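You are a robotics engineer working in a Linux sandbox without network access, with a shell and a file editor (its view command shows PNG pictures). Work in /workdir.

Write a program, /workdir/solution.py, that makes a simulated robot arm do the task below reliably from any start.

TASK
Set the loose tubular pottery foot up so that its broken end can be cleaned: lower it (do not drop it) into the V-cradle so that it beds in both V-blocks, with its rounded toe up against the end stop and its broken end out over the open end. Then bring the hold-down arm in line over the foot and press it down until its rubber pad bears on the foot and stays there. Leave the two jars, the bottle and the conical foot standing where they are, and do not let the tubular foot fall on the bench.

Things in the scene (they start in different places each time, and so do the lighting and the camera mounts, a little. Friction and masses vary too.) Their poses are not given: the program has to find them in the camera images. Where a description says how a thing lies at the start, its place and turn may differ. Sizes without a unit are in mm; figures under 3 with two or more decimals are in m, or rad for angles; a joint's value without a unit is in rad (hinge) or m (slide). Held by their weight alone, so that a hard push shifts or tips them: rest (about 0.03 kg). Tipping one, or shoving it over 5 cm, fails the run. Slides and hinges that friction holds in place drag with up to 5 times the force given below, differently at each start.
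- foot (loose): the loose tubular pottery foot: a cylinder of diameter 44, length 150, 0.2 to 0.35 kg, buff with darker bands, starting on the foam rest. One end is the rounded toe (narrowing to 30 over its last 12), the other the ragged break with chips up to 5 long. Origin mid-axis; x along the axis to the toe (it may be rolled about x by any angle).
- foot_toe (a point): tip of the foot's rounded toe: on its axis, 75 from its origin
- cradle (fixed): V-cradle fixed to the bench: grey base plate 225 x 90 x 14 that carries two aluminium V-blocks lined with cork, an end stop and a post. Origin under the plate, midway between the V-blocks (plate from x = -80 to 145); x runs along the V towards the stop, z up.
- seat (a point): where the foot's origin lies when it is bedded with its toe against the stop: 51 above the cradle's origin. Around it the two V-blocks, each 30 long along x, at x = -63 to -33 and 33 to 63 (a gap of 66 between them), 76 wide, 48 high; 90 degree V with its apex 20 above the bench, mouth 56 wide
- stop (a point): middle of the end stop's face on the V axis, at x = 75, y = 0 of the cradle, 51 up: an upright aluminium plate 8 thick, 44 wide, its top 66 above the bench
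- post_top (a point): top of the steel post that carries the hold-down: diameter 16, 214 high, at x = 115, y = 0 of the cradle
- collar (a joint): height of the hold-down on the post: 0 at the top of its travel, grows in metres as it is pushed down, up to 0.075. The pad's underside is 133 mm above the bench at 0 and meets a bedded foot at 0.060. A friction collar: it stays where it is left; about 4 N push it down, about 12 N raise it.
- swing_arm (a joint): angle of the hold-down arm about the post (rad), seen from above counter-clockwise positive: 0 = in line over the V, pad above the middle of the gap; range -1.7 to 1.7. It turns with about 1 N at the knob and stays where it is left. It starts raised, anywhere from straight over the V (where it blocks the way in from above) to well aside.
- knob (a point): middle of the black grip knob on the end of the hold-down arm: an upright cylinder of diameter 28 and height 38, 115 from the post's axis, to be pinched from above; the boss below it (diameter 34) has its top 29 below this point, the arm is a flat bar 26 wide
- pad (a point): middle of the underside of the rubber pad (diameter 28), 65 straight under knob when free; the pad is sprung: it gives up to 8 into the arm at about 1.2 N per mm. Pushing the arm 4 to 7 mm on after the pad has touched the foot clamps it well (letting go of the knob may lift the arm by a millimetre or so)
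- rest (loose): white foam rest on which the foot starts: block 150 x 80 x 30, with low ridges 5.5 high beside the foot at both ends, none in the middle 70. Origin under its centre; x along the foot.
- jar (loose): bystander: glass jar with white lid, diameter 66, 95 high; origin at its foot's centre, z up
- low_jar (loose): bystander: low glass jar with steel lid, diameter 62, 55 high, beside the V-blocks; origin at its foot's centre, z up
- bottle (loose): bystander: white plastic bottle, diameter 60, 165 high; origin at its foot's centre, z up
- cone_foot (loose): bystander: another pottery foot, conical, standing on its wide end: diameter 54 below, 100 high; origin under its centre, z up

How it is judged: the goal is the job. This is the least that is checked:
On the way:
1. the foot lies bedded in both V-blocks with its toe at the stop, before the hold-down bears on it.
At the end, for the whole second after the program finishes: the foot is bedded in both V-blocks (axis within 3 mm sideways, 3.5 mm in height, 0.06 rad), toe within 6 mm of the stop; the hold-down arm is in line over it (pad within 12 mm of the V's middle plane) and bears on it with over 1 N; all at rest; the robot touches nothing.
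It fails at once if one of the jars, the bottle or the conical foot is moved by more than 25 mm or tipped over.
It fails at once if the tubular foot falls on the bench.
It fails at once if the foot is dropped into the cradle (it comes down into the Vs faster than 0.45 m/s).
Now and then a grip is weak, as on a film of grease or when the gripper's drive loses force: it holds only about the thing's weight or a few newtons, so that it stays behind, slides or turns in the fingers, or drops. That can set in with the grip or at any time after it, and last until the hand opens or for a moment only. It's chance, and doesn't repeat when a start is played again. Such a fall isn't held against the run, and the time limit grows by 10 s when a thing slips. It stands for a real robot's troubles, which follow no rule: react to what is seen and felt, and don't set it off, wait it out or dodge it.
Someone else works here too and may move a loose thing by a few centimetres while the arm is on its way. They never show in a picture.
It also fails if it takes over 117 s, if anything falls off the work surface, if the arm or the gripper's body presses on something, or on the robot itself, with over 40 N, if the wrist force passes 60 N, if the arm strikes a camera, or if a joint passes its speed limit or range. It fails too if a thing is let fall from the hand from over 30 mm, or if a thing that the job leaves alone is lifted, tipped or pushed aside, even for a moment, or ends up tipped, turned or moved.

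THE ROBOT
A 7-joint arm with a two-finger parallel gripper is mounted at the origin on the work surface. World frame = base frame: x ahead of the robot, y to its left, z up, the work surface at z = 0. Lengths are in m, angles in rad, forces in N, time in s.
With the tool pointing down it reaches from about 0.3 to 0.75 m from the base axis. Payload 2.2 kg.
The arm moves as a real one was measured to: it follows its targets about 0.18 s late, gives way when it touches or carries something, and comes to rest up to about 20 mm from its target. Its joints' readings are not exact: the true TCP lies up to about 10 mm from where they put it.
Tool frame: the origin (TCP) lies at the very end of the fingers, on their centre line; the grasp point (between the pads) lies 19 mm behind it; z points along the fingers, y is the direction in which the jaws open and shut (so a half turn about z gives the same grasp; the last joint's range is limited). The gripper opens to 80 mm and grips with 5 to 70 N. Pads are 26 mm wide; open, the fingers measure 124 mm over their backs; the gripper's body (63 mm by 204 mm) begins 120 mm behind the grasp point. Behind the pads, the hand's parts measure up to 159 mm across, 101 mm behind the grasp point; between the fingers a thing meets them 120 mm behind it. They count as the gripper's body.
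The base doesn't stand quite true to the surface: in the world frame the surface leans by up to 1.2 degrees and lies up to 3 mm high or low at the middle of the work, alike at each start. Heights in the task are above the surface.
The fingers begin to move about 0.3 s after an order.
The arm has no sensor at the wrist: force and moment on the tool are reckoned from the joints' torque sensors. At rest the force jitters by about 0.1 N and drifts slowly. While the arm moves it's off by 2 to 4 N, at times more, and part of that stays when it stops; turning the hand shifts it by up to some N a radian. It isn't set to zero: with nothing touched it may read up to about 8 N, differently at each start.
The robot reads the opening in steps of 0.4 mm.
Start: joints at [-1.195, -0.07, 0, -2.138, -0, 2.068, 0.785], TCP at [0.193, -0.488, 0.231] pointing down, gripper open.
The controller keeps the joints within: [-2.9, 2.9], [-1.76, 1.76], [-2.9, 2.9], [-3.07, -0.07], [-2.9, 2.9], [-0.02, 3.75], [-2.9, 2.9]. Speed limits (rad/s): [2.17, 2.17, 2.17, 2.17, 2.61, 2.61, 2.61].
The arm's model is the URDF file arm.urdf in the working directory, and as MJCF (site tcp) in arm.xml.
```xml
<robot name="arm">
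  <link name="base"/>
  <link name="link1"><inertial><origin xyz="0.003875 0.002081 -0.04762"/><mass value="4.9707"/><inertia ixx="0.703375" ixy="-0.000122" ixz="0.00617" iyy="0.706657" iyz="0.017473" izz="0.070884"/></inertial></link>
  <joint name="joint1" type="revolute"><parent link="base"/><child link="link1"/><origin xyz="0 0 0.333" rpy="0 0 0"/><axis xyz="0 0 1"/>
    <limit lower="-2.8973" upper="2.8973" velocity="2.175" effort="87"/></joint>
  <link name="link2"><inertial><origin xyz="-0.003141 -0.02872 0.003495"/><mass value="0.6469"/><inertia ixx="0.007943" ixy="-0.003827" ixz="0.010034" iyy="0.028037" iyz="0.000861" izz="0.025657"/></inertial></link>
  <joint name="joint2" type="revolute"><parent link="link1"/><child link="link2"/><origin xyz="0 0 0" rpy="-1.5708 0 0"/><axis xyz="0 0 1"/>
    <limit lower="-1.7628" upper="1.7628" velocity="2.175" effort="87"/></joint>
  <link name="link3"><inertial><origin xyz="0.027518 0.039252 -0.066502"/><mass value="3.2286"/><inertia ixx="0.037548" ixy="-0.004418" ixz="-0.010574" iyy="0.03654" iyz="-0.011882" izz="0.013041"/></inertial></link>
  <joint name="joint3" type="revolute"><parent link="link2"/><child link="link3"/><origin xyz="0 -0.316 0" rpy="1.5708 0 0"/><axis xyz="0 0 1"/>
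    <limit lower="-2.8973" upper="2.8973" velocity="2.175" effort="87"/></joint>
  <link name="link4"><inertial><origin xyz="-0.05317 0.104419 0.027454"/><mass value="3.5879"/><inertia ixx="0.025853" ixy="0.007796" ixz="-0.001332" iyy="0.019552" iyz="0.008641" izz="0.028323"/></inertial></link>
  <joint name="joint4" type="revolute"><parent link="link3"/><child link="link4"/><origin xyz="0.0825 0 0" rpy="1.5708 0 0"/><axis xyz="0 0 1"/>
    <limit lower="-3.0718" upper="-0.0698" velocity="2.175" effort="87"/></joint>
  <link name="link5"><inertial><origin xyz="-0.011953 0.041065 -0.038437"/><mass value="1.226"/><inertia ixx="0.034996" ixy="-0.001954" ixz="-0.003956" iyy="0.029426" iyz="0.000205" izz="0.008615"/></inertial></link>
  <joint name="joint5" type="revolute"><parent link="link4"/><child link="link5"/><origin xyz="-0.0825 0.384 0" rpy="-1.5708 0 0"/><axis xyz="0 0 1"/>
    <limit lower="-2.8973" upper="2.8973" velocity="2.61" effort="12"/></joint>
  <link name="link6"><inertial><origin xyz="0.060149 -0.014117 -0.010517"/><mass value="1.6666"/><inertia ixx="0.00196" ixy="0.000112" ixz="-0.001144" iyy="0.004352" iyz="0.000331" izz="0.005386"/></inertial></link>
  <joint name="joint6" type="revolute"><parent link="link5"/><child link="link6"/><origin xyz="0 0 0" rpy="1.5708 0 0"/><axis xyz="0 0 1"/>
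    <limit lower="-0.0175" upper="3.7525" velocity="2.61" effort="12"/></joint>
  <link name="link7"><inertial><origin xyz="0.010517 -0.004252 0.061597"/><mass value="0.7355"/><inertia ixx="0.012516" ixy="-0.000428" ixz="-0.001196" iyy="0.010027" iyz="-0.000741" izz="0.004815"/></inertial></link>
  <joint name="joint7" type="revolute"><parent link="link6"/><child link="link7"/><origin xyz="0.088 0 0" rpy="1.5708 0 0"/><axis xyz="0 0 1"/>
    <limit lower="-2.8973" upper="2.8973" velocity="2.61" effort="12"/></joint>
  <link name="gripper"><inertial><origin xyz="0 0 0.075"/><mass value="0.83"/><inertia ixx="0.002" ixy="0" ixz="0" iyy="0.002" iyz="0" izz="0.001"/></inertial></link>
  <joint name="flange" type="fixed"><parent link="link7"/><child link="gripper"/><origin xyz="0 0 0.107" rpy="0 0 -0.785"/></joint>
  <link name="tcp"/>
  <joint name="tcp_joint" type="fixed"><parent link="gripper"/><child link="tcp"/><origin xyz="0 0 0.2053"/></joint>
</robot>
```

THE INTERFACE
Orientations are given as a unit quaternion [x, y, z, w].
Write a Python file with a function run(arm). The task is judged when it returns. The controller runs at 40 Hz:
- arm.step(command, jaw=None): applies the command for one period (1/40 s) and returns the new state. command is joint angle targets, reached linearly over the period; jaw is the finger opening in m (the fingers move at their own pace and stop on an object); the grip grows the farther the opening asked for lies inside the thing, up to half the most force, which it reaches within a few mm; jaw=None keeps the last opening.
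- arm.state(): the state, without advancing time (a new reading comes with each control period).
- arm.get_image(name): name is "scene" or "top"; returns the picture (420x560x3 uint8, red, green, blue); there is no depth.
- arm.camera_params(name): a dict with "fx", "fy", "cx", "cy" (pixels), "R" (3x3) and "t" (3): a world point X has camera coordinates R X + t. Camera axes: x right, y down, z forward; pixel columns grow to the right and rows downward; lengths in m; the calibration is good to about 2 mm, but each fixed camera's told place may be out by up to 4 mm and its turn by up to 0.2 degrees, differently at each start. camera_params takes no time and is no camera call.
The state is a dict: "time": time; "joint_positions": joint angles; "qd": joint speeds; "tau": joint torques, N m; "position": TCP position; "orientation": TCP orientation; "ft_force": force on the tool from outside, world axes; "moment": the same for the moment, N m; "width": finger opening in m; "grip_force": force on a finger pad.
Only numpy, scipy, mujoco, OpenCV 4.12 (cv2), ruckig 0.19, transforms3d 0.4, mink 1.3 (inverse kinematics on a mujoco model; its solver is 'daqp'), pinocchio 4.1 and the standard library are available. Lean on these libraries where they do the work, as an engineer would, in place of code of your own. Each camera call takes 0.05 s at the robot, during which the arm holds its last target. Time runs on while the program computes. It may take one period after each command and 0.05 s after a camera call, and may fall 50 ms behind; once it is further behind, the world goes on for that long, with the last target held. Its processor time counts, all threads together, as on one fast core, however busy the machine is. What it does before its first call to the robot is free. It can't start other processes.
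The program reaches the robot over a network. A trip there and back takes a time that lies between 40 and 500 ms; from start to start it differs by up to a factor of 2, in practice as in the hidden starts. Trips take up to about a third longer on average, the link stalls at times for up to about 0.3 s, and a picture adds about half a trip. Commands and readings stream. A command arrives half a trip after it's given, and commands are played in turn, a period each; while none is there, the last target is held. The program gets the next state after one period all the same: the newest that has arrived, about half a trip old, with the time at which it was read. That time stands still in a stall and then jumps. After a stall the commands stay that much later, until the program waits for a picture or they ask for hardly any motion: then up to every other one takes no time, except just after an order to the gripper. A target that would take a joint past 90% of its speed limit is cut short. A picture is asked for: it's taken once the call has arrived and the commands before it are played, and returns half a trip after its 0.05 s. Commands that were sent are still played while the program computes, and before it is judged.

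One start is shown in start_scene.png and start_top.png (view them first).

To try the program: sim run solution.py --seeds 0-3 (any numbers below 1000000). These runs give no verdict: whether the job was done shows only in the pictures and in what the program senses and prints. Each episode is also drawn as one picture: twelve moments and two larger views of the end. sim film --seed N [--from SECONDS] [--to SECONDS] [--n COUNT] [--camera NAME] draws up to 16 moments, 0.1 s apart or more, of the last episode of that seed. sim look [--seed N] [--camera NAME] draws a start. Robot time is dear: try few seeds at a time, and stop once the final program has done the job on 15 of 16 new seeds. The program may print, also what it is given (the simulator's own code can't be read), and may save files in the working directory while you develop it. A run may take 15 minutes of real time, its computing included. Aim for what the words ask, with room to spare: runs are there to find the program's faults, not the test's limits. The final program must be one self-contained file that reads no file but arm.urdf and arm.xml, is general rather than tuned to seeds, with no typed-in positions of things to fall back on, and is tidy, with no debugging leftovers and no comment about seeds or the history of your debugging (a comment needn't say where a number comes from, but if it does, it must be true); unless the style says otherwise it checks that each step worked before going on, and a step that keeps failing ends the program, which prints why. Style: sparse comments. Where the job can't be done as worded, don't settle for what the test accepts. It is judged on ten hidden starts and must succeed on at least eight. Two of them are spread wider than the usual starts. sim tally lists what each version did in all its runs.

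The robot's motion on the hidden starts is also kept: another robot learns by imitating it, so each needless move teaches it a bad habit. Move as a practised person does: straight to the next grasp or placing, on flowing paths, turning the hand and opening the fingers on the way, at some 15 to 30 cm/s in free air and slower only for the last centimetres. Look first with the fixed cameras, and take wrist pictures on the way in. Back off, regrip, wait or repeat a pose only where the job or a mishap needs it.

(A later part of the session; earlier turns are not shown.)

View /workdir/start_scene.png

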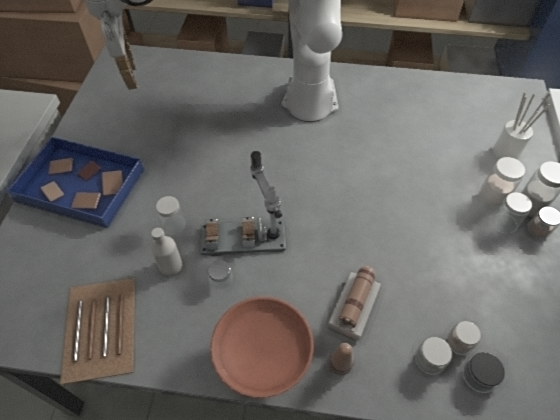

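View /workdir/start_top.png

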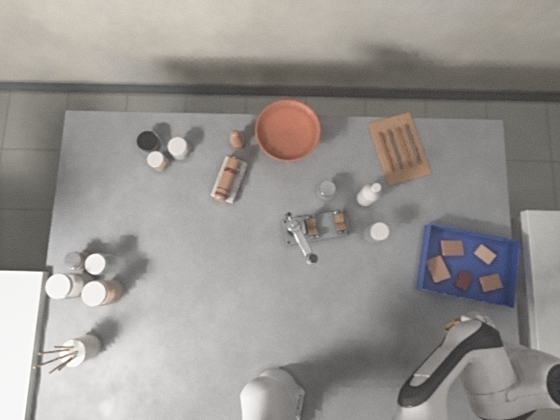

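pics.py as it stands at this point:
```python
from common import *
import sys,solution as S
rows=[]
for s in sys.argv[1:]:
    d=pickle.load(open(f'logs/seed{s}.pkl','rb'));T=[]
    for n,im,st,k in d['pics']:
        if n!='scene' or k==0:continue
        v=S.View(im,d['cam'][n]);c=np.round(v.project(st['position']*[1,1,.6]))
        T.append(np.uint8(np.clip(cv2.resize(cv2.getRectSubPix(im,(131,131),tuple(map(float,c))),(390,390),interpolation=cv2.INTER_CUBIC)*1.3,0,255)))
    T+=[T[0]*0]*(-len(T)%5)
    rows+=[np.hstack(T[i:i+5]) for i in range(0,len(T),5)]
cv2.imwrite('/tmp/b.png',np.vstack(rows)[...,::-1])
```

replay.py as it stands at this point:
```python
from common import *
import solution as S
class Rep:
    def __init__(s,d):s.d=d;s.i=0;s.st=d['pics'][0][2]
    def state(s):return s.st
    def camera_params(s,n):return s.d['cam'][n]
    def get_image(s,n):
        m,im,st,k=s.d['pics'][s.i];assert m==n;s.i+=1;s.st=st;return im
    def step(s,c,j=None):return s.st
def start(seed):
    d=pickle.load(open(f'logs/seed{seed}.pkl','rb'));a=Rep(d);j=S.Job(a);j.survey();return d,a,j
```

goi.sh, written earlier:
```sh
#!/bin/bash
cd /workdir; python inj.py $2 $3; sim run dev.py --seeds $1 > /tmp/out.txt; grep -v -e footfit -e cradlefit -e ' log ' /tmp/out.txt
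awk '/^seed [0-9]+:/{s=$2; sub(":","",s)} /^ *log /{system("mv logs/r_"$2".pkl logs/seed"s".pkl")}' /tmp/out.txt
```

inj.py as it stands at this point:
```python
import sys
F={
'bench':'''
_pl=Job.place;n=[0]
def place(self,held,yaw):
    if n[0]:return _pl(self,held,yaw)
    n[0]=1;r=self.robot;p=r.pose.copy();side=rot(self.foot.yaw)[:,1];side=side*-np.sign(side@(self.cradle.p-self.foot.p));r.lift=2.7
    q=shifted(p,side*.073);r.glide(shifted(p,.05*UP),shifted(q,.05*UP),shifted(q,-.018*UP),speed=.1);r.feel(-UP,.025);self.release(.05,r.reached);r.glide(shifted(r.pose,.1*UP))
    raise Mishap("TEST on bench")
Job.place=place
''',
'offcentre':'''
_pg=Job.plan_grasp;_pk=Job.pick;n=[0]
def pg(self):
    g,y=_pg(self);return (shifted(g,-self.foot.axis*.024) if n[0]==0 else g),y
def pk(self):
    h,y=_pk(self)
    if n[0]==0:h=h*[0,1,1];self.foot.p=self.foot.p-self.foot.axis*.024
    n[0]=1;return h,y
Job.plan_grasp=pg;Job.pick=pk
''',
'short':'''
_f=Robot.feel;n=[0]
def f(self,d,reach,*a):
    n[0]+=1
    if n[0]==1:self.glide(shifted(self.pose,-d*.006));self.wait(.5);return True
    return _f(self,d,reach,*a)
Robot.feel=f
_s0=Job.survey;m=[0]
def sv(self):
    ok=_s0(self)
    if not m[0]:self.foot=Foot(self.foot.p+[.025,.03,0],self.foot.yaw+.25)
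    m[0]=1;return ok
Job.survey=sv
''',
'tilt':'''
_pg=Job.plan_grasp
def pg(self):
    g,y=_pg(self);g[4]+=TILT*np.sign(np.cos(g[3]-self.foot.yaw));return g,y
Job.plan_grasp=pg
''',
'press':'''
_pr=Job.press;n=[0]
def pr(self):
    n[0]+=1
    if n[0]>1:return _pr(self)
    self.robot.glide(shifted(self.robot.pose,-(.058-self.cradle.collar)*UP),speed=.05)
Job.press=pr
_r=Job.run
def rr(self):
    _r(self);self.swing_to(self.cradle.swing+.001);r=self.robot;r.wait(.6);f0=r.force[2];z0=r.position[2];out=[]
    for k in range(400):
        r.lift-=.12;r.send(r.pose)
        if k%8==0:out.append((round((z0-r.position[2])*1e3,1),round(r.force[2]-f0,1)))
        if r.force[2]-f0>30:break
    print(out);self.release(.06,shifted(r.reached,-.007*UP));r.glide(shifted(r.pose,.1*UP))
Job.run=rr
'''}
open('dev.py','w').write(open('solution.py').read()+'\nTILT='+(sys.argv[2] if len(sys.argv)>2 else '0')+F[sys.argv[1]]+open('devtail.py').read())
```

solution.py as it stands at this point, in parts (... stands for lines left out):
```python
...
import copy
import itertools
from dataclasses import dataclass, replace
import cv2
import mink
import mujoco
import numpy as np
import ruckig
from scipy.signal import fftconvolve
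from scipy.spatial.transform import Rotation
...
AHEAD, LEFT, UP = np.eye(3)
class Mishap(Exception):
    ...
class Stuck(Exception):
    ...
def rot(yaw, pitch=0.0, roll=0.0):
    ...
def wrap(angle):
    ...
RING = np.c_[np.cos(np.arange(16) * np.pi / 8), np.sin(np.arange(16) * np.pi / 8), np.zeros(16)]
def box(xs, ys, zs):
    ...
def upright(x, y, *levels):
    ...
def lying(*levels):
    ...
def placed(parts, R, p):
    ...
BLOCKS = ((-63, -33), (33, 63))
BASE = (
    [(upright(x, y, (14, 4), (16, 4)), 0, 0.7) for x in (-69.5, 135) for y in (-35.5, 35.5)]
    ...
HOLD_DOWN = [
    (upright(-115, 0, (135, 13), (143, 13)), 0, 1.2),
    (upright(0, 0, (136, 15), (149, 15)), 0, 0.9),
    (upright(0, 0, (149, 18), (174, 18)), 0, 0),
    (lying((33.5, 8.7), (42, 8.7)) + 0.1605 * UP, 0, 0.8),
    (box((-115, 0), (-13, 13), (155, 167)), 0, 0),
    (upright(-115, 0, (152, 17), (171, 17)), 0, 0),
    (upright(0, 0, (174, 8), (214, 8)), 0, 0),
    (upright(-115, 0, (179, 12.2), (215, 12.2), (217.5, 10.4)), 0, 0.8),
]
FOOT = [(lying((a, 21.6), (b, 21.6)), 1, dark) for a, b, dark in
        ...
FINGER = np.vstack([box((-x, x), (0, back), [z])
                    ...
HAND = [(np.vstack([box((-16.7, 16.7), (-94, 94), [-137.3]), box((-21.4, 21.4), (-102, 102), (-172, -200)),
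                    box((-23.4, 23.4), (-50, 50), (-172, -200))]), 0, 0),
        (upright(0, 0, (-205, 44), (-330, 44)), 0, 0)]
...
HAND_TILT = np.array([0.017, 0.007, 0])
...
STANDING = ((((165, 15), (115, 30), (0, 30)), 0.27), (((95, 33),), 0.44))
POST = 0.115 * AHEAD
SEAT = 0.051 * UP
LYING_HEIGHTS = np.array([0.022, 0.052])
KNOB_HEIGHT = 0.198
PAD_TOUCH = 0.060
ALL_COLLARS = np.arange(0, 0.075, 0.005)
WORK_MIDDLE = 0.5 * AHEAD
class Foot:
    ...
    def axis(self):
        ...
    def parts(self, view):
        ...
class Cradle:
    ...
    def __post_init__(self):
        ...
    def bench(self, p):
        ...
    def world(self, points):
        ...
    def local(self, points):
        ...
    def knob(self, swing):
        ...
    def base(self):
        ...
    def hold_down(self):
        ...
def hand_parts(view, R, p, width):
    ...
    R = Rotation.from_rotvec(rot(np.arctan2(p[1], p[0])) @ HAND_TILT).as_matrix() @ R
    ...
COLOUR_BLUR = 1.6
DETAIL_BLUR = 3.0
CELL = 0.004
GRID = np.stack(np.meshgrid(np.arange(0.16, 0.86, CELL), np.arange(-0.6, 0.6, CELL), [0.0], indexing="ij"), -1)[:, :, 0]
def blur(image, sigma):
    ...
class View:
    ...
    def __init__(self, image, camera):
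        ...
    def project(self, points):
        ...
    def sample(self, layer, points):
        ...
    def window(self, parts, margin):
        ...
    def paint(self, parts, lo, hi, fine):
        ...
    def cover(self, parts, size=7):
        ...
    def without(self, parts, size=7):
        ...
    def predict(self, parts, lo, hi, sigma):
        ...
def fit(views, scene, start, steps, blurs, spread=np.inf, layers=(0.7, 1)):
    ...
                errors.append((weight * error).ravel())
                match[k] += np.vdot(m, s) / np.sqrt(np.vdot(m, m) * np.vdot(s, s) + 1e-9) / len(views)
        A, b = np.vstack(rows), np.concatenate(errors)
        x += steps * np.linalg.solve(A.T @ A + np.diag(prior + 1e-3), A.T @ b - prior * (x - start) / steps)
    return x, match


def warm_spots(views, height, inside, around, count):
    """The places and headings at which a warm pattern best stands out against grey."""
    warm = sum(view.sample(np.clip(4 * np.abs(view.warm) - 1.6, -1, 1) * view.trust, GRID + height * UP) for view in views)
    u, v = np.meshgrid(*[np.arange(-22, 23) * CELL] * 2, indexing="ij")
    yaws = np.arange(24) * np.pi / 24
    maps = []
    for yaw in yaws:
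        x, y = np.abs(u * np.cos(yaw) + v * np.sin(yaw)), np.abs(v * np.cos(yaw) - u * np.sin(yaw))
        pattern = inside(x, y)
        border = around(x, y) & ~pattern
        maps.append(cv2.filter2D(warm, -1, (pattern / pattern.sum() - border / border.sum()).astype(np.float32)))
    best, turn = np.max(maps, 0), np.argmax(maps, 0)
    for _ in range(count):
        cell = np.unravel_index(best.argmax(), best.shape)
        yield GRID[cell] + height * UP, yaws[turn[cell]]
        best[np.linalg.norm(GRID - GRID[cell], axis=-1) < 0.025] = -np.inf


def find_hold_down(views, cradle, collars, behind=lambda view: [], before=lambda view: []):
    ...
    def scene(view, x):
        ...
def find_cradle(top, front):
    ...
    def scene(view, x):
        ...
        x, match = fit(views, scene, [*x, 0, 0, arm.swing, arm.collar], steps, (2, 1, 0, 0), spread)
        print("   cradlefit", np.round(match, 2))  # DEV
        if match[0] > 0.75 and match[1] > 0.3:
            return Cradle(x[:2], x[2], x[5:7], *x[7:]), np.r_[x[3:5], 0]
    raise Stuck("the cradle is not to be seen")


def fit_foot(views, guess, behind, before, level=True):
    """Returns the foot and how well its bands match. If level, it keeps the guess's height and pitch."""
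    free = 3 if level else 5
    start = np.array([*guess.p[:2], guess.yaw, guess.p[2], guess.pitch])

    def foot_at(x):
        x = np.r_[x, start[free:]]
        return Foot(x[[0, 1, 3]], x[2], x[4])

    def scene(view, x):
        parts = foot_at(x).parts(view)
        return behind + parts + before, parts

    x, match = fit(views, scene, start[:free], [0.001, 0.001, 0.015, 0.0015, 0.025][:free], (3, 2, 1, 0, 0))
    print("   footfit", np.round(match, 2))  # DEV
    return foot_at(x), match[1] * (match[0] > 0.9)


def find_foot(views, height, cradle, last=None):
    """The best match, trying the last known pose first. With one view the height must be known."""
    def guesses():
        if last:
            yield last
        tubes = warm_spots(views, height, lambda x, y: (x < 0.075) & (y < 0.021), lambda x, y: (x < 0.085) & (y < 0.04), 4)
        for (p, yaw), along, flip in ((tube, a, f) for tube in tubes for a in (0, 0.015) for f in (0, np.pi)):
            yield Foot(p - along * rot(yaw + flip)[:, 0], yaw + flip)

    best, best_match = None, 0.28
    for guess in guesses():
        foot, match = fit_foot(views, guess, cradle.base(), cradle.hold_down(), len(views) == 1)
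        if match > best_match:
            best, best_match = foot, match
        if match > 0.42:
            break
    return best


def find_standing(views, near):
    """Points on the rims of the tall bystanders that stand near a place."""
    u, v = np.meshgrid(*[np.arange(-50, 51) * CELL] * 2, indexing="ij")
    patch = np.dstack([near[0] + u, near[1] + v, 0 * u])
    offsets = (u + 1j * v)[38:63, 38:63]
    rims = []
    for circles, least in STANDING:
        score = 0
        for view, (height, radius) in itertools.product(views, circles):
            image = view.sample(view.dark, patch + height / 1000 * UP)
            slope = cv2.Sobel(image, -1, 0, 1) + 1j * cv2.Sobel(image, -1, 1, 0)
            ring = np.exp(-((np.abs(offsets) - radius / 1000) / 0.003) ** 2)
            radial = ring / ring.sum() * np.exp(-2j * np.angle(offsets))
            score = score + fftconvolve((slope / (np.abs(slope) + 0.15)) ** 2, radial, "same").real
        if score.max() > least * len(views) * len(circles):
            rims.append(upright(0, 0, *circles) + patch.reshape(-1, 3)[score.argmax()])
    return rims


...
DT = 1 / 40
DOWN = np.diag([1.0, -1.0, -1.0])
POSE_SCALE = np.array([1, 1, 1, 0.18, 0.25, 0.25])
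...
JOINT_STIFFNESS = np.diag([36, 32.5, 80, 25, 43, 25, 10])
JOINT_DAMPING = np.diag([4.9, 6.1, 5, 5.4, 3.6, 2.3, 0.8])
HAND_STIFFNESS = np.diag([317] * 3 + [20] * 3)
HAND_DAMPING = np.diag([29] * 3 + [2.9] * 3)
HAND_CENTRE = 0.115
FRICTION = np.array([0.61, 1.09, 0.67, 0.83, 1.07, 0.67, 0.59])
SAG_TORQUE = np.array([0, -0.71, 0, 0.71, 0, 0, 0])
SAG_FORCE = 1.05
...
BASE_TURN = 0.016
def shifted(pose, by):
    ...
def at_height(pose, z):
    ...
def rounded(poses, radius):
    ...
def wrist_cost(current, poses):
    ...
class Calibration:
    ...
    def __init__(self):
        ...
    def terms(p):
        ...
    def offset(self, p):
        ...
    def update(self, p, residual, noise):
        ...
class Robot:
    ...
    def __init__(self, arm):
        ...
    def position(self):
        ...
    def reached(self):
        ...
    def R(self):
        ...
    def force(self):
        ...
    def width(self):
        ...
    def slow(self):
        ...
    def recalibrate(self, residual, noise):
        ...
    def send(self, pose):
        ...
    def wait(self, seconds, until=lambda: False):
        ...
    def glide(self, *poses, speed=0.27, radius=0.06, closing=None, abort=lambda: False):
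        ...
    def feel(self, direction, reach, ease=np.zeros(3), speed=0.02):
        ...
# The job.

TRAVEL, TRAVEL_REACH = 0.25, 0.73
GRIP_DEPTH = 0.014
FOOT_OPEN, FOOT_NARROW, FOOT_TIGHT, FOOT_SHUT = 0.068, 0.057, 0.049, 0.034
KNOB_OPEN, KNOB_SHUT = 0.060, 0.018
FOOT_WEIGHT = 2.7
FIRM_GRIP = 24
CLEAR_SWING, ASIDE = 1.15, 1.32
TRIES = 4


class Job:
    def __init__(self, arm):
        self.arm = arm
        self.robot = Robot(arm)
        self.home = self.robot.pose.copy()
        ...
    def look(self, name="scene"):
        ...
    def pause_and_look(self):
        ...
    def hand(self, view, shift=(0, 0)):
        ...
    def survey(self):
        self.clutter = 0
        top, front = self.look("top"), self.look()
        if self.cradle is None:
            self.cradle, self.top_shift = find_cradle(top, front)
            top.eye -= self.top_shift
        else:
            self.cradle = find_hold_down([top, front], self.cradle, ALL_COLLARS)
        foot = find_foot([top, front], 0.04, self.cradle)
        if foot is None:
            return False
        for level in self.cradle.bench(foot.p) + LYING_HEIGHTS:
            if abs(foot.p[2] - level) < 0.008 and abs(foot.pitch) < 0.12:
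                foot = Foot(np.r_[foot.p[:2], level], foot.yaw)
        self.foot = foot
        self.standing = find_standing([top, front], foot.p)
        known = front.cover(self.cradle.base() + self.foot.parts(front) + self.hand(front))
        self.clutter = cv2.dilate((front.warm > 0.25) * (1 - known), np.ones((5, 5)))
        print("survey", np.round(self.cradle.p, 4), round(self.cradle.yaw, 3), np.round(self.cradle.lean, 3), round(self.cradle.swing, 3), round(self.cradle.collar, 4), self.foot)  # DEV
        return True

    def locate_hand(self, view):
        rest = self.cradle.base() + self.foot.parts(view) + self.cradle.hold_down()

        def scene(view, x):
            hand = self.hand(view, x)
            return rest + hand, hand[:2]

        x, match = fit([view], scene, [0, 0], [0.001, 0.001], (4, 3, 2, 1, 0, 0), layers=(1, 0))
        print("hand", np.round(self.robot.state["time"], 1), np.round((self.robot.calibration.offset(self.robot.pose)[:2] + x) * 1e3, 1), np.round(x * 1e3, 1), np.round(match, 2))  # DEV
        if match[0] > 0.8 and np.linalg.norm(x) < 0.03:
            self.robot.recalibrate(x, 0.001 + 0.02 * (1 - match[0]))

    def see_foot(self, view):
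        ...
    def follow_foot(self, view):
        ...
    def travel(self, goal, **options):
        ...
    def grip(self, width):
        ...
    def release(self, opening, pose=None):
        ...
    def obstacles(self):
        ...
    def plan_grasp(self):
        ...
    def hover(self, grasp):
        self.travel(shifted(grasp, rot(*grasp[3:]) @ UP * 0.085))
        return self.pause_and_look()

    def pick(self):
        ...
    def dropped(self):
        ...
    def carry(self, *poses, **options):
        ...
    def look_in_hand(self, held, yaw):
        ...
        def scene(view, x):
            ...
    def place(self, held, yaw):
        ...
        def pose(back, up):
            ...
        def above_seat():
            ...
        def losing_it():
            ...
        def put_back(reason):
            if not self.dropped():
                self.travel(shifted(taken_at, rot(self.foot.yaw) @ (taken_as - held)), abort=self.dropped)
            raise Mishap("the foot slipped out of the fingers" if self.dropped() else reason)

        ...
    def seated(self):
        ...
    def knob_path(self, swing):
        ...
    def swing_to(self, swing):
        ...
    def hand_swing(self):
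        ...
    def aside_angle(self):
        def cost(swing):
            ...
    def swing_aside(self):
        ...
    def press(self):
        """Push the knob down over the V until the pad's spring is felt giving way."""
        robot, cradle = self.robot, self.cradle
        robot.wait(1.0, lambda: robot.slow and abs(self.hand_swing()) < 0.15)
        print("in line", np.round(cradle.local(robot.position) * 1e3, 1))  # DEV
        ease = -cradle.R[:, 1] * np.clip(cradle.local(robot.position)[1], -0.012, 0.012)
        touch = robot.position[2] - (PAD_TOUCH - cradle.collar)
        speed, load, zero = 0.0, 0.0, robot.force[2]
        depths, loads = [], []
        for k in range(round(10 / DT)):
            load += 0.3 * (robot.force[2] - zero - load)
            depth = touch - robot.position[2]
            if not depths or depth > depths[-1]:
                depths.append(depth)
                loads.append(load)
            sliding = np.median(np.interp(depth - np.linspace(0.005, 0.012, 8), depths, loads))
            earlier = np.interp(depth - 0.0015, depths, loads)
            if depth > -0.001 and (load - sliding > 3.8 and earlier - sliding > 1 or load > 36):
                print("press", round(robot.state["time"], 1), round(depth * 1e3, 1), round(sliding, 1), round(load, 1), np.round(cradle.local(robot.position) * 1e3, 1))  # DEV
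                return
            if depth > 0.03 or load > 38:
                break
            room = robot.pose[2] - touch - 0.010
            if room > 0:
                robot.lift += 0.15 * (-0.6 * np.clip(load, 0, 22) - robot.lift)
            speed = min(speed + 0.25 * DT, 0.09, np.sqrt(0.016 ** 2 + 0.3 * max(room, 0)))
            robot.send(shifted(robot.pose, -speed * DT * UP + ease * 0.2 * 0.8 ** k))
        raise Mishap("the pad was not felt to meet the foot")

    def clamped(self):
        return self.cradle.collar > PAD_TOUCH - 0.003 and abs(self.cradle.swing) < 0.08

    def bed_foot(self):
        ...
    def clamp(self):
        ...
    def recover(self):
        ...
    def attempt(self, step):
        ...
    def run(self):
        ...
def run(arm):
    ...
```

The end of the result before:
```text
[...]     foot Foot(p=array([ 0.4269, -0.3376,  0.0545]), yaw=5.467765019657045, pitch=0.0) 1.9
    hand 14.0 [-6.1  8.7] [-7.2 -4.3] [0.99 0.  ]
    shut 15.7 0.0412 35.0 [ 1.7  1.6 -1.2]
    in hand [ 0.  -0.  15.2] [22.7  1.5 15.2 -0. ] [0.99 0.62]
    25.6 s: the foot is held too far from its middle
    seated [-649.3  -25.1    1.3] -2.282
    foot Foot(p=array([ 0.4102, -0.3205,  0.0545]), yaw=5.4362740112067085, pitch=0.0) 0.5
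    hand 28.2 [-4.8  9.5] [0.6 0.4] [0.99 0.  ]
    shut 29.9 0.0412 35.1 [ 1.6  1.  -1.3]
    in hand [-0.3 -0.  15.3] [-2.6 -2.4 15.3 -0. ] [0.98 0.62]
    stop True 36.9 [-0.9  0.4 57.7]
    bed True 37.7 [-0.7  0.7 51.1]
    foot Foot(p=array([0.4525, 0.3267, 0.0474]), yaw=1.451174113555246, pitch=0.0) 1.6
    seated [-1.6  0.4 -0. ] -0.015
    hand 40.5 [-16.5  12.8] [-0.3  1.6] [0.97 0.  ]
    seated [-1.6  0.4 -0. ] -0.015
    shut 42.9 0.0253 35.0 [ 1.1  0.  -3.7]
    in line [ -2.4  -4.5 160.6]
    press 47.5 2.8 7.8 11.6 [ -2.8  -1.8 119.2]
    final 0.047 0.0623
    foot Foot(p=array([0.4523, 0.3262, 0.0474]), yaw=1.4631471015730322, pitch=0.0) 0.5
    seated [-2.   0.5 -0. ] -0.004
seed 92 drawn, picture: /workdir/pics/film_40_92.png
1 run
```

```bash
cd /workdir; python pics.py 53 92; python - <<'E'
from replay import *
d,a,j=start(53);j.foot=S.Foot(j.foot.p+[.025,.03,0],j.foot.yaw+.25);v=j.look();v2=v.without(j.hand(v),13).without(j.cradle.hold_down(),3)
print(list(S.warm_spots([v2],.054,lambda x, y: (x < 0.075) & (y < 0.021), lambda x, y: (x < 0.085) & (y < 0.04), 4)))
print(j.see_foot(v))
im=d['pics'][2][1];c=v.project(j.foot.p)
cv2.imwrite('/tmp/a.png',np.hstack([overlay(x,v,j.hand(v)+j.foot.parts(v)[1:6:4],(130,130),6,c) for x in(im,np.uint8(im*(.3+.7*v2.trust[...,None])))]))
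E
```

View /tmp/a.png

View /tmp/b.png

```text
   cradlefit [0.99 0.63]
   footfit [0.99 0.67]
survey [0.5862 0.2249 0.0003] 1.827 [-0.01  -0.003] -1.155 0.0084 Foot(p=array([ 0.66239157, -0.09562907,  0.0539708 ]), yaw=2.0197806928854547, pitch=0.0)
[(array([ 0.548, -0.54 ,  0.054]), 1.4398966328953218), (array([ 0.504, -0.476,  0.054]), 2.8797932657906435), (array([ 0.408, -0.464,  0.054]), 0.0), (array([ 0.436, -0.464,  0.054]), 3.010692959690218)]
   footfit [ 0.79 -0.03]
   footfit [-0.83  0.12]
   footfit [-0.83  0.01]
   footfit [-0.79  0.2 ]
   footfit [-0.82  0.13]
   footfit [-0.76 -0.03]
   footfit [-0.77 -0.01]
   footfit [-0.84 -0.03]
   footfit [-0.68 -0.01]
   footfit [-0.78  0.17]
   footfit [-0.83  0.34]
   footfit [-0.75  0.14]
   footfit [-0.83  0.3 ]
   footfit [-0.83  0.29]
   footfit [-0.83  0.17]
   footfit [-0.78  0.13]
   footfit [-0.82 -0.01]
None
```

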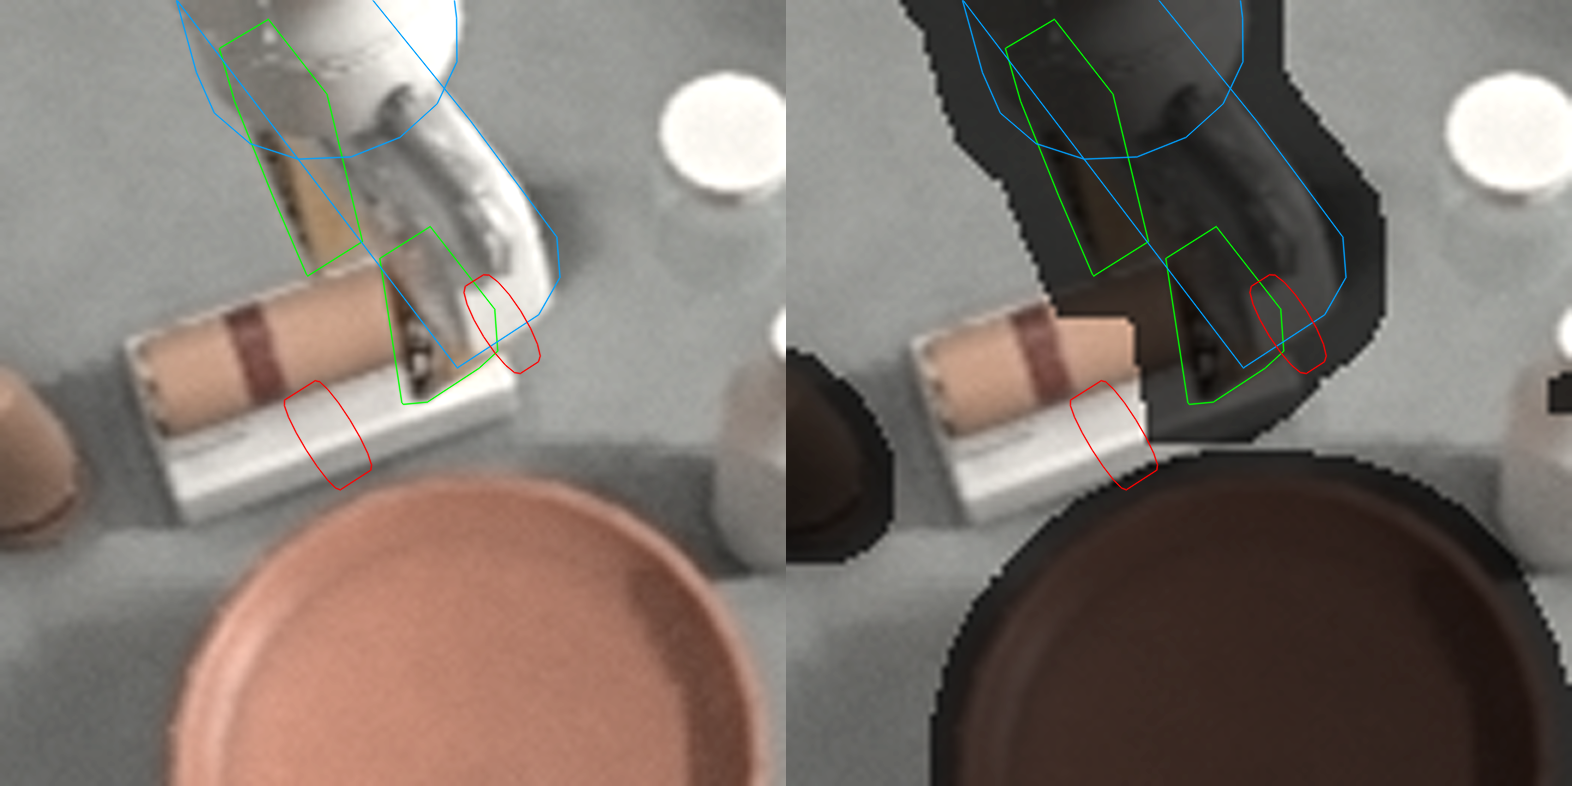

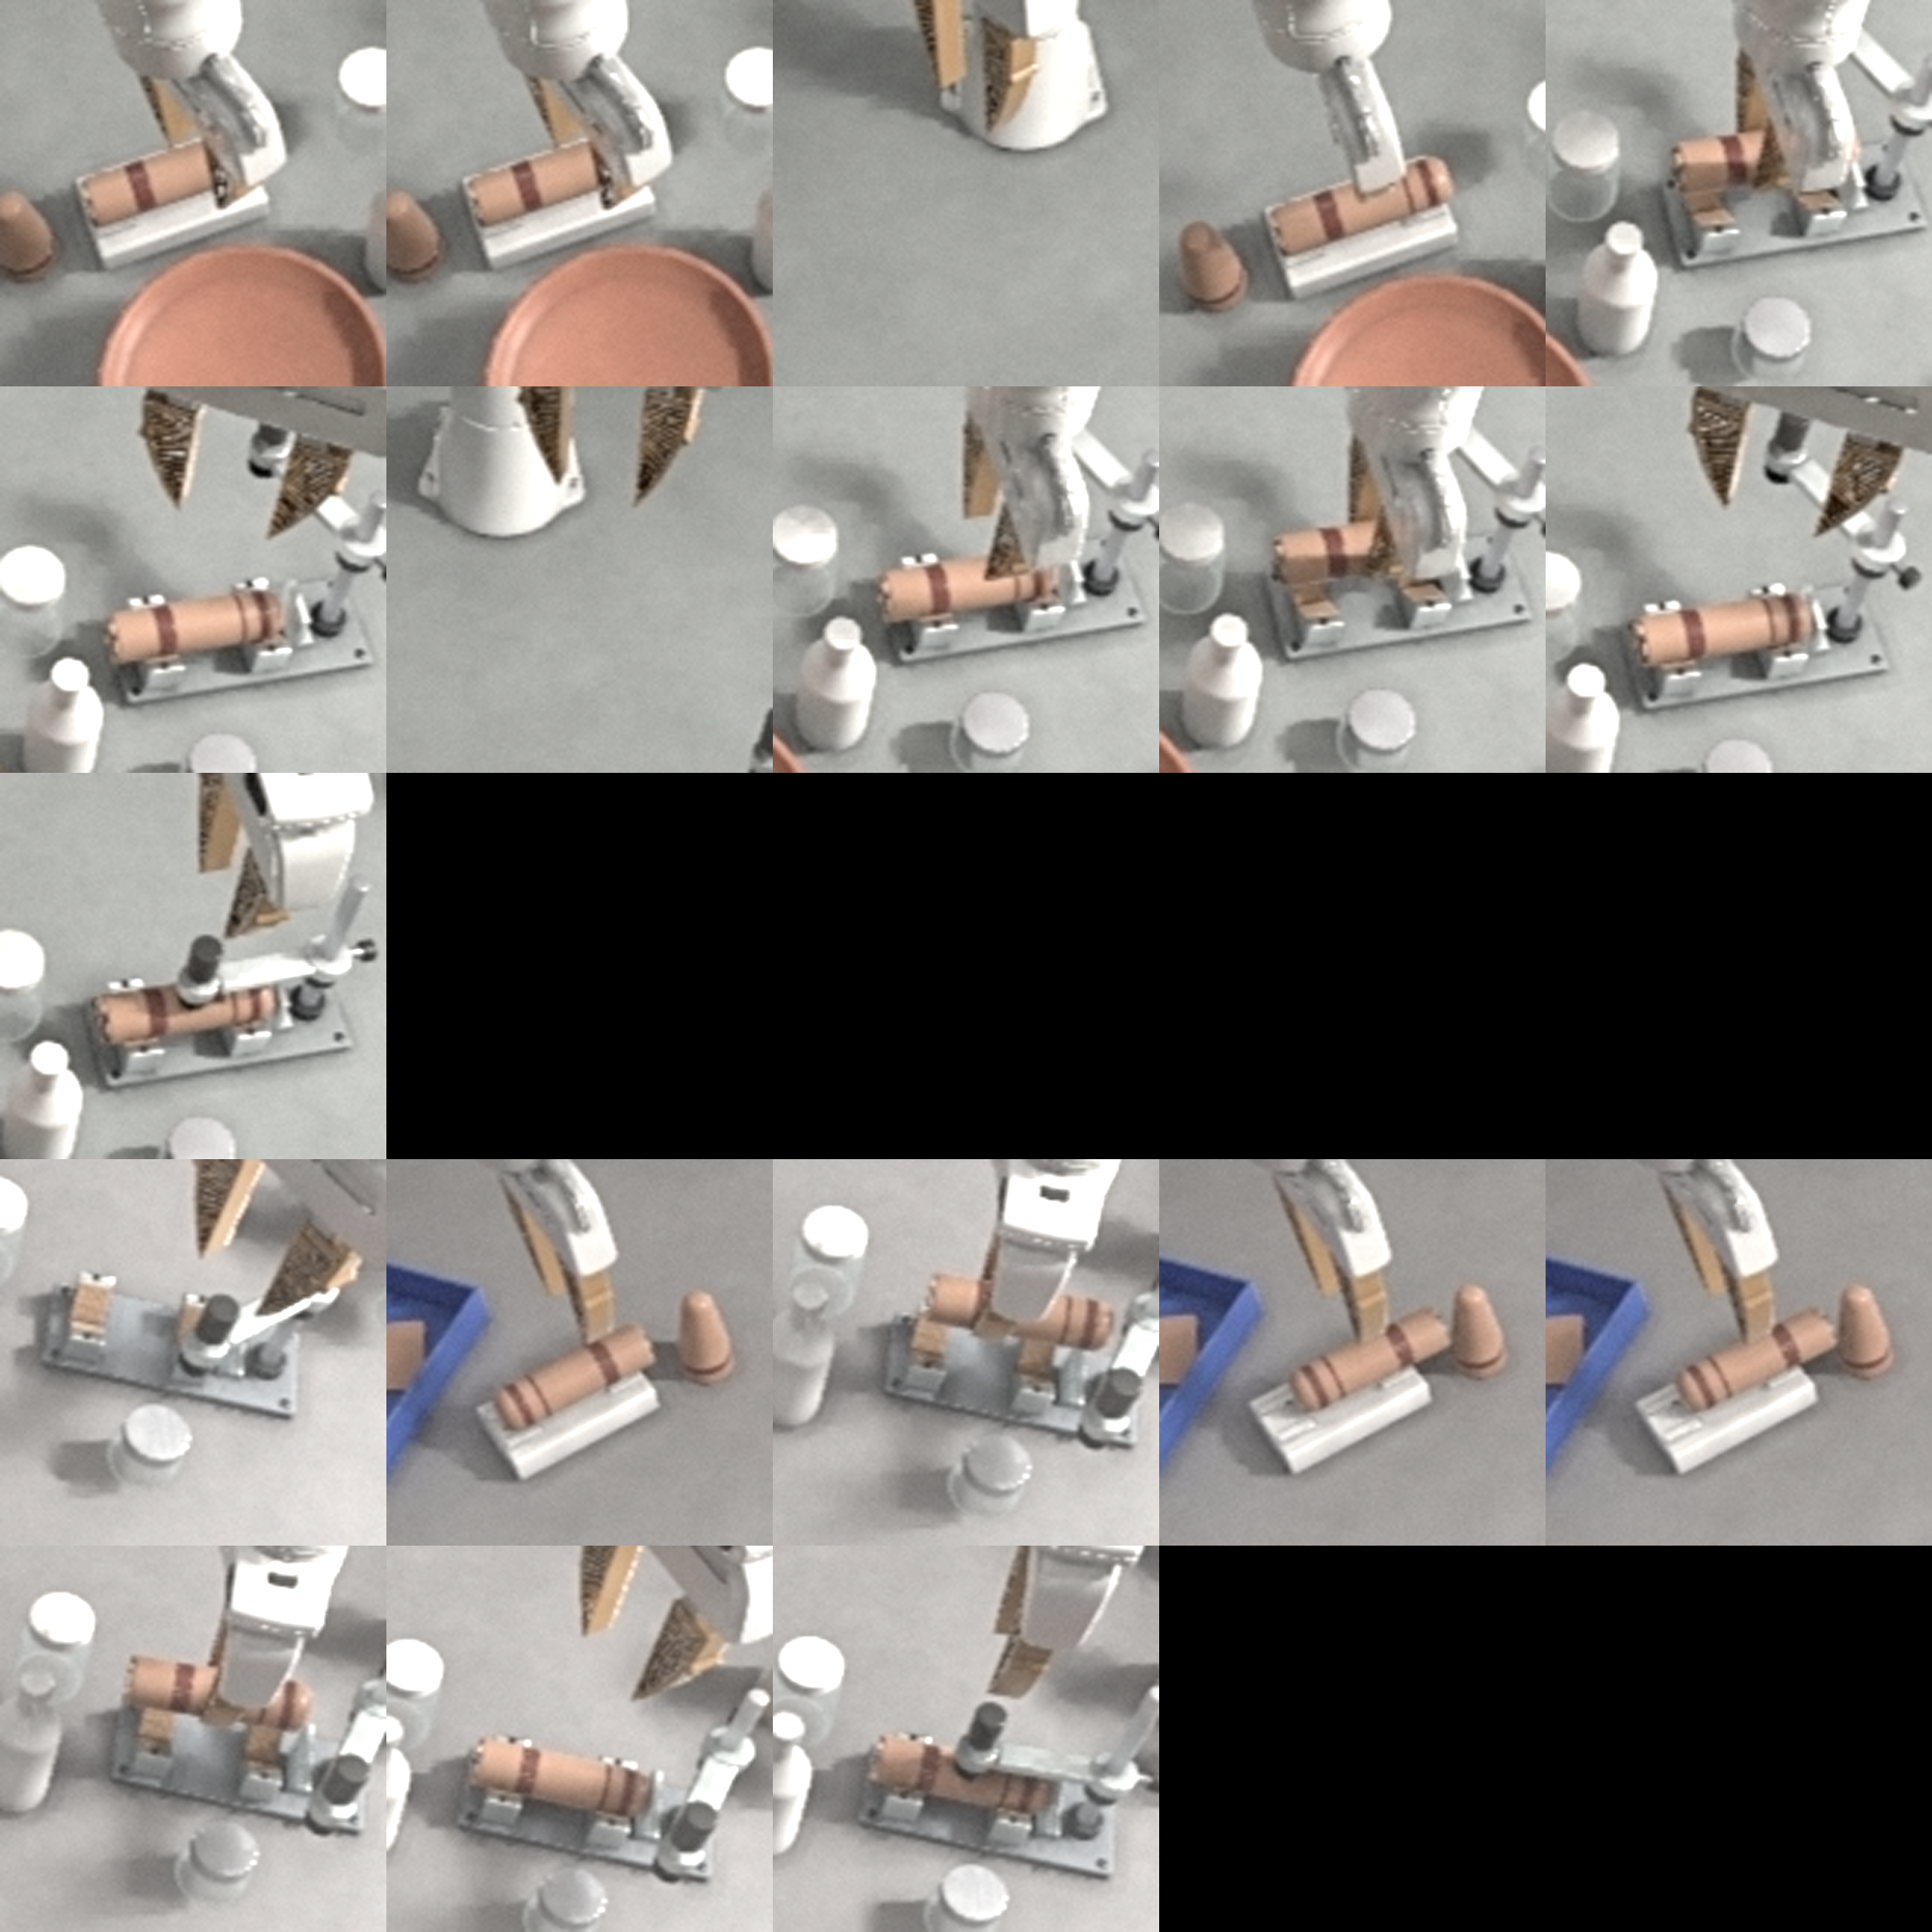

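```bash
cd /workdir; python - <<'E'
s=open('solution.py').read()
def rep(a,b):
    global s
    assert s.count(a)==1,a
    s=s.replace(a,b)
def between(a,b,new):
    global s
    i=s.index(a);j=s.index(b,i) if b else len(s)
    s=s[:i]+new+s[j:]
rep("def warm_spots(views, height, inside, around, count):","def warm_spots(views, height, inside, around, count, near=None):")
rep("""    for _ in range(count):
        cell""","""    if near is not None:
        best[np.linalg.norm(GRID[..., :2] - near[:2], axis=-1) > 0.08] = -np.inf
    for _ in range(count):
        cell""")
between("def find_foot","def find_standing",'''def foot_guesses(views, height, last):
    if last:
        yield last
    tubes = warm_spots(views, height, lambda x, y: (x < 0.075) & (y < 0.021), lambda x, y: (x < 0.085) & (y < 0.04),
                       2 if last else 4, last and last.p)
    for p, yaw in tubes:
        for along, heading in itertools.product((0, -0.02, 0.02), (yaw, yaw + np.pi)):
            if not last or np.cos(heading - last.yaw) > 0:
                yield Foot(p + along * rot(heading)[:, 0], heading)


def find_foot(views, height, cradle, last=None):
    """Search the whole bench with both views, or around the last known pose, at its height, with one."""
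    best, best_match = None, 0.3
    for guess in foot_guesses(views, height, last):
        foot, match = fit_foot(views, guess, cradle, level=last is not None)
        if match > best_match:
            best, best_match = foot, match
        if match > 0.42:
            break
    return best


''')
rep("def fit_foot(views, guess, behind, before, level=True):","def fit_foot(views, guess, cradle, level):")
rep("    free = 3 if level else 5\n","    free = 3 if level else 5\n    behind, before = cradle.base(), cradle.hold_down()\n")
rep("(front.warm > 0.25)","(np.abs(front.warm) > 0.25)")
rep("UP * 0.085","UP * 0.10")
rep("""            self.robot.recalibrate(x, 0.001 + 0.02 * (1 - match[0]))""","""            hand = self.hand(view, x)
            area = view.paint(hand, *view.window(hand[:2], 0), 1)[..., 0].sum()
            self.robot.recalibrate(x, 0.001 + 0.02 * (1 - match[0]) + 0.15 / (area + 1))""")
rep("self.travel(shifted(taken_at, rot(self.foot.yaw) @ (taken_as - held)), abort=self.dropped)","""self.travel(shifted(taken_at, (taken_as - held)[2] * UP), abort=self.dropped)
                self.foot.p = self.foot.p + (held - taken_as)[0] * self.foot.axis""")
rep("""            sliding = np.median(np.interp(depth - np.linspace(0.005, 0.012, 8), depths, loads))
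            earlier = np.interp(depth - 0.0015, depths, loads)
            if depth > -0.001 and (load - sliding > 3.8 and earlier - sliding > 1 or load > 36):
""","""            sliding = np.median(np.interp(depth - np.linspace(0.0055, 0.0125, 8), depths, loads))
            earlier = np.interp(depth - 0.0015, depths, loads)
            sprung = load - sliding > PAD_FORCE and earlier - sliding > 2 and depth - depths[0] > 0.0055
            if depth > 0 and (sprung or load > 33):
""")
rep("FIRM_GRIP = 24\n","FIRM_GRIP = 24\n# The arm runs on about 2 mm after this rise in force, which makes 6 to 7 mm past the pad's first touch.\nPAD_FORCE = 5.6\n")
rep("self.cradle.collar > PAD_TOUCH - 0.003","self.cradle.collar > PAD_TOUCH - 0.0005")
open('solution.py','w').write(s)
t=open('inj.py').read().replace("if n[0]==0:h=h*[0,1,1];self.foot.p=self.foot.p-self.foot.axis*.024","if n[0]==0:h=h*[0,1,1];self.foot.p=self.foot.p-self.foot.axis*.024")
open('inj.py','w').write(t)
E
python - <<'E' | grep -v -e fit -e survey
from replay import *
import time
rng=np.random.default_rng(0);bad=0;n=0;T=[]
for seed,i in [(53,2),(92,3),(164,3)]+[(s,3) for s in(0,1,3,4,5,6,7,8,9,10,11,12,13,14)]:
    d,a,j=start(seed);a.i=i;v=j.look();f=j.foot
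    if i==3:j.cradle.swing=1.3*np.sign(j.aside_angle())
    for k in range(8):
        an=rng.uniform(0,6.3);j.foot=S.Foot(f.p+rng.uniform(.015,.05)*np.array([np.cos(an),np.sin(an),0]),f.yaw+rng.uniform(-.3,.3));t=time.time();g=j.see_foot(v);T.append(time.time()-t);n+=1
        if g is None or np.linalg.norm(g.p-f.p)>.004 or abs(S.wrap(g.yaw-f.yaw))>.06:bad+=1;print(seed,None if g is None else (np.round((g.p-f.p)*1e3,1),round(S.wrap(g.yaw-f.yaw),2)))
print(bad,n,np.mean(T),max(T))
E
./goi.sh 16 bench; ./goi.sh 17 tilt 0.25; ./goi.sh 18 tilt -0.25
```

```text
164 (array([2.6, 7.1, 0. ]), -0.14)
4 (array([ 4.7, -4.7,  0. ]), 0.14)
12 (array([ 3.3, -4.2,  0. ]), 0.12)
13 (array([0.4, 2.8, 0. ]), -0.07)
13 (array([1.1, 4.1, 0. ]), -0.09)
5 136 0.09587663236786337 0.2025597095489502
seed 16: ran (23.23 s, 4.09 s of it while the program computed)
  peaks (forces smoothed over 0.04 s; joint_speed as a share of its limit): {'wrist_N': 4.13, 'joint_speed': 0.62}
  printed:
    survey [ 0.5989  0.1337 -0.0004] 1.477 [-0.014 -0.014] -1.224 0.0143 Foot(p=array([ 0.6292, -0.2765,  0.0576]), yaw=3.124414895855915, pitch=0.0)
    seated [-406.1  -69.6    1. ] 1.648
    foot Foot(p=array([ 0.6289, -0.2754,  0.0576]), yaw=3.110824456758641, pitch=0.0) 1.1
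    hand 4.6 [ 3.8 13.7] [-0.7  3.6] [0.99 0.  ]
    shut 6.3 0.0412 35.0 [ 1.9  0.6 -1.6]
    11.2 s: TEST on bench
    Stopped: the foot is not to be seen
seed 16 drawn, picture: /workdir/pics/film_41_16.png
1 run
seed 17: ran (39.8 s, 0.81 s of it while the program computed)
  peaks (forces smoothed over 0.04 s; joint_speed as a share of its limit): {'wrist_N': 18.71, 'joint_speed': 0.59}
  printed:
    survey [ 0.5846 -0.2543  0.004 ] 1.49 [-0.011 -0.012] -0.599 0.0201 Foot(p=array([0.4884, 0.2032, 0.0494]), yaw=2.1910562354102825, pitch=0.0)
    seated [447.7 132.4   1. ] 0.701
    hand 4.8 [3.7 8.7] [0.  0.4] [0.98 0.  ]
    shut 6.5 0.0253 34.9 [ 0.5  0.4 -1.1]
    aside 8.6 -1.323
    foot Foot(p=array([0.4881, 0.2038, 0.0494]), yaw=2.185185412783265, pitch=0.0) 0.7
    hand 12.4 [-2.3  3.5] [ 1.4 -4.4] [0.97 0.  ]
    shut 14.3 0.0412 35.0 [-0.8  1.8 -2.4]
    in hand [-2.   0.  16.4] [-13.9   7.3  16.4  -0. ] [0.98 0.58]
    in hand [-2.   0.  16.4] [  -7.1    0.    19.1 -185.2] [0.99 0.68]
    stop True 23.8 [-1.8 -1.2 56.9]
    bed True 24.7 [-1.8  0.2 53.8]
    foot Foot(p=array([ 0.5838, -0.2544,  0.055 ]), yaw=1.480644821042276, pitch=0.0) 0.8
    seated [-0.7  0.2 -0. ] -0.009
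    hand 27.6 [3.4 9.2] [-0.   0.3] [0.98 0.  ]
    seated [-0.7  0.2 -0. ] -0.009
    shut 30.3 0.0257 35.5 [ 2.2  1.6 -2.7]
    in line [  4.1   2.5 161. ]
    press 35.5 3.1 10.0 15.7 [  4.1   0.5 118.1]
    final -0.003 0.0627
    foot Foot(p=array([ 0.5833, -0.2551,  0.055 ]), yaw=1.491479058899747, pitch=0.0) 0.8
    seated [-1.5  0.6 -0. ] 0.002
seed 17 drawn, picture: /workdir/pics/film_42_17.png
1 run
seed 18: ran (40.36 s, 0.87 s of it while the program computed)
  peaks (forces smoothed over 0.04 s; joint_speed as a share of its limit): {'wrist_N': 19.09, 'joint_speed': 0.66}
  printed:
    survey [ 0.5127  0.1657 -0.0016] 1.316 [-0.015 -0.011] -0.511 0.0142 Foot(p=array([ 0.6497, -0.2141,  0.0565]), yaw=1.9344808689661794, pitch=0.0)
    seated [-333.2 -229.4    1. ] 0.619
    hand 5.9 [-2.7 11.1] [0.4 3.8] [0.99 0.  ]
    shut 7.5 0.0257 34.9 [ 0.7  1.1 -2. ]
    aside 9.6 -1.305
    foot Foot(p=array([ 0.6488, -0.2141,  0.0565]), yaw=1.9280855344830017, pitch=0.0) 0.9
    hand 14.0 [ 3.8 12.3] [-2.1 -1.8] [0.99 0.  ]
    shut 15.8 0.0412 35.2 [ 0.3 -0.4 -2.5]
    in hand [ 0.5  0.  16.5] [ 4.9 -7.4 16.5  0. ] [0.95 0.46]
    in hand [ 0.5  0.  16.5] [  2.    0.   11.3 265.5] [0.99 0.63]
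    stop True 24.7 [-0.2  0.5 56.9]
    bed True 25.5 [-0.3  1.2 54.4]
    foot Foot(p=array([0.5125, 0.1654, 0.0494]), yaw=1.295279215340933, pitch=0.0) 1.0
    seated [-0.7 -0.7 -0. ] -0.02
    hand 28.5 [-1.1 11.1] [ 1.3 -0.2] [0.99 0.  ]
    seated [-0.7 -0.7 -0. ] -0.02
    shut 31.0 0.0253 33.6 [ 0.2  0.8 -3.5]
    in line [  3.5   2.9 166.4]
    press 36.1 3.9 11.2 16.8 [  3.5   0.7 116.7]
    final -0.004 0.0634
    foot Foot(p=array([0.5132, 0.1645, 0.0494]), yaw=1.2956106539008843, pitch=0.0) 1.1
    seated [-1.3 -1.6 -0. ] -0.02
seed 18 drawn, picture: /workdir/pics/film_43_18.png
1 run
```

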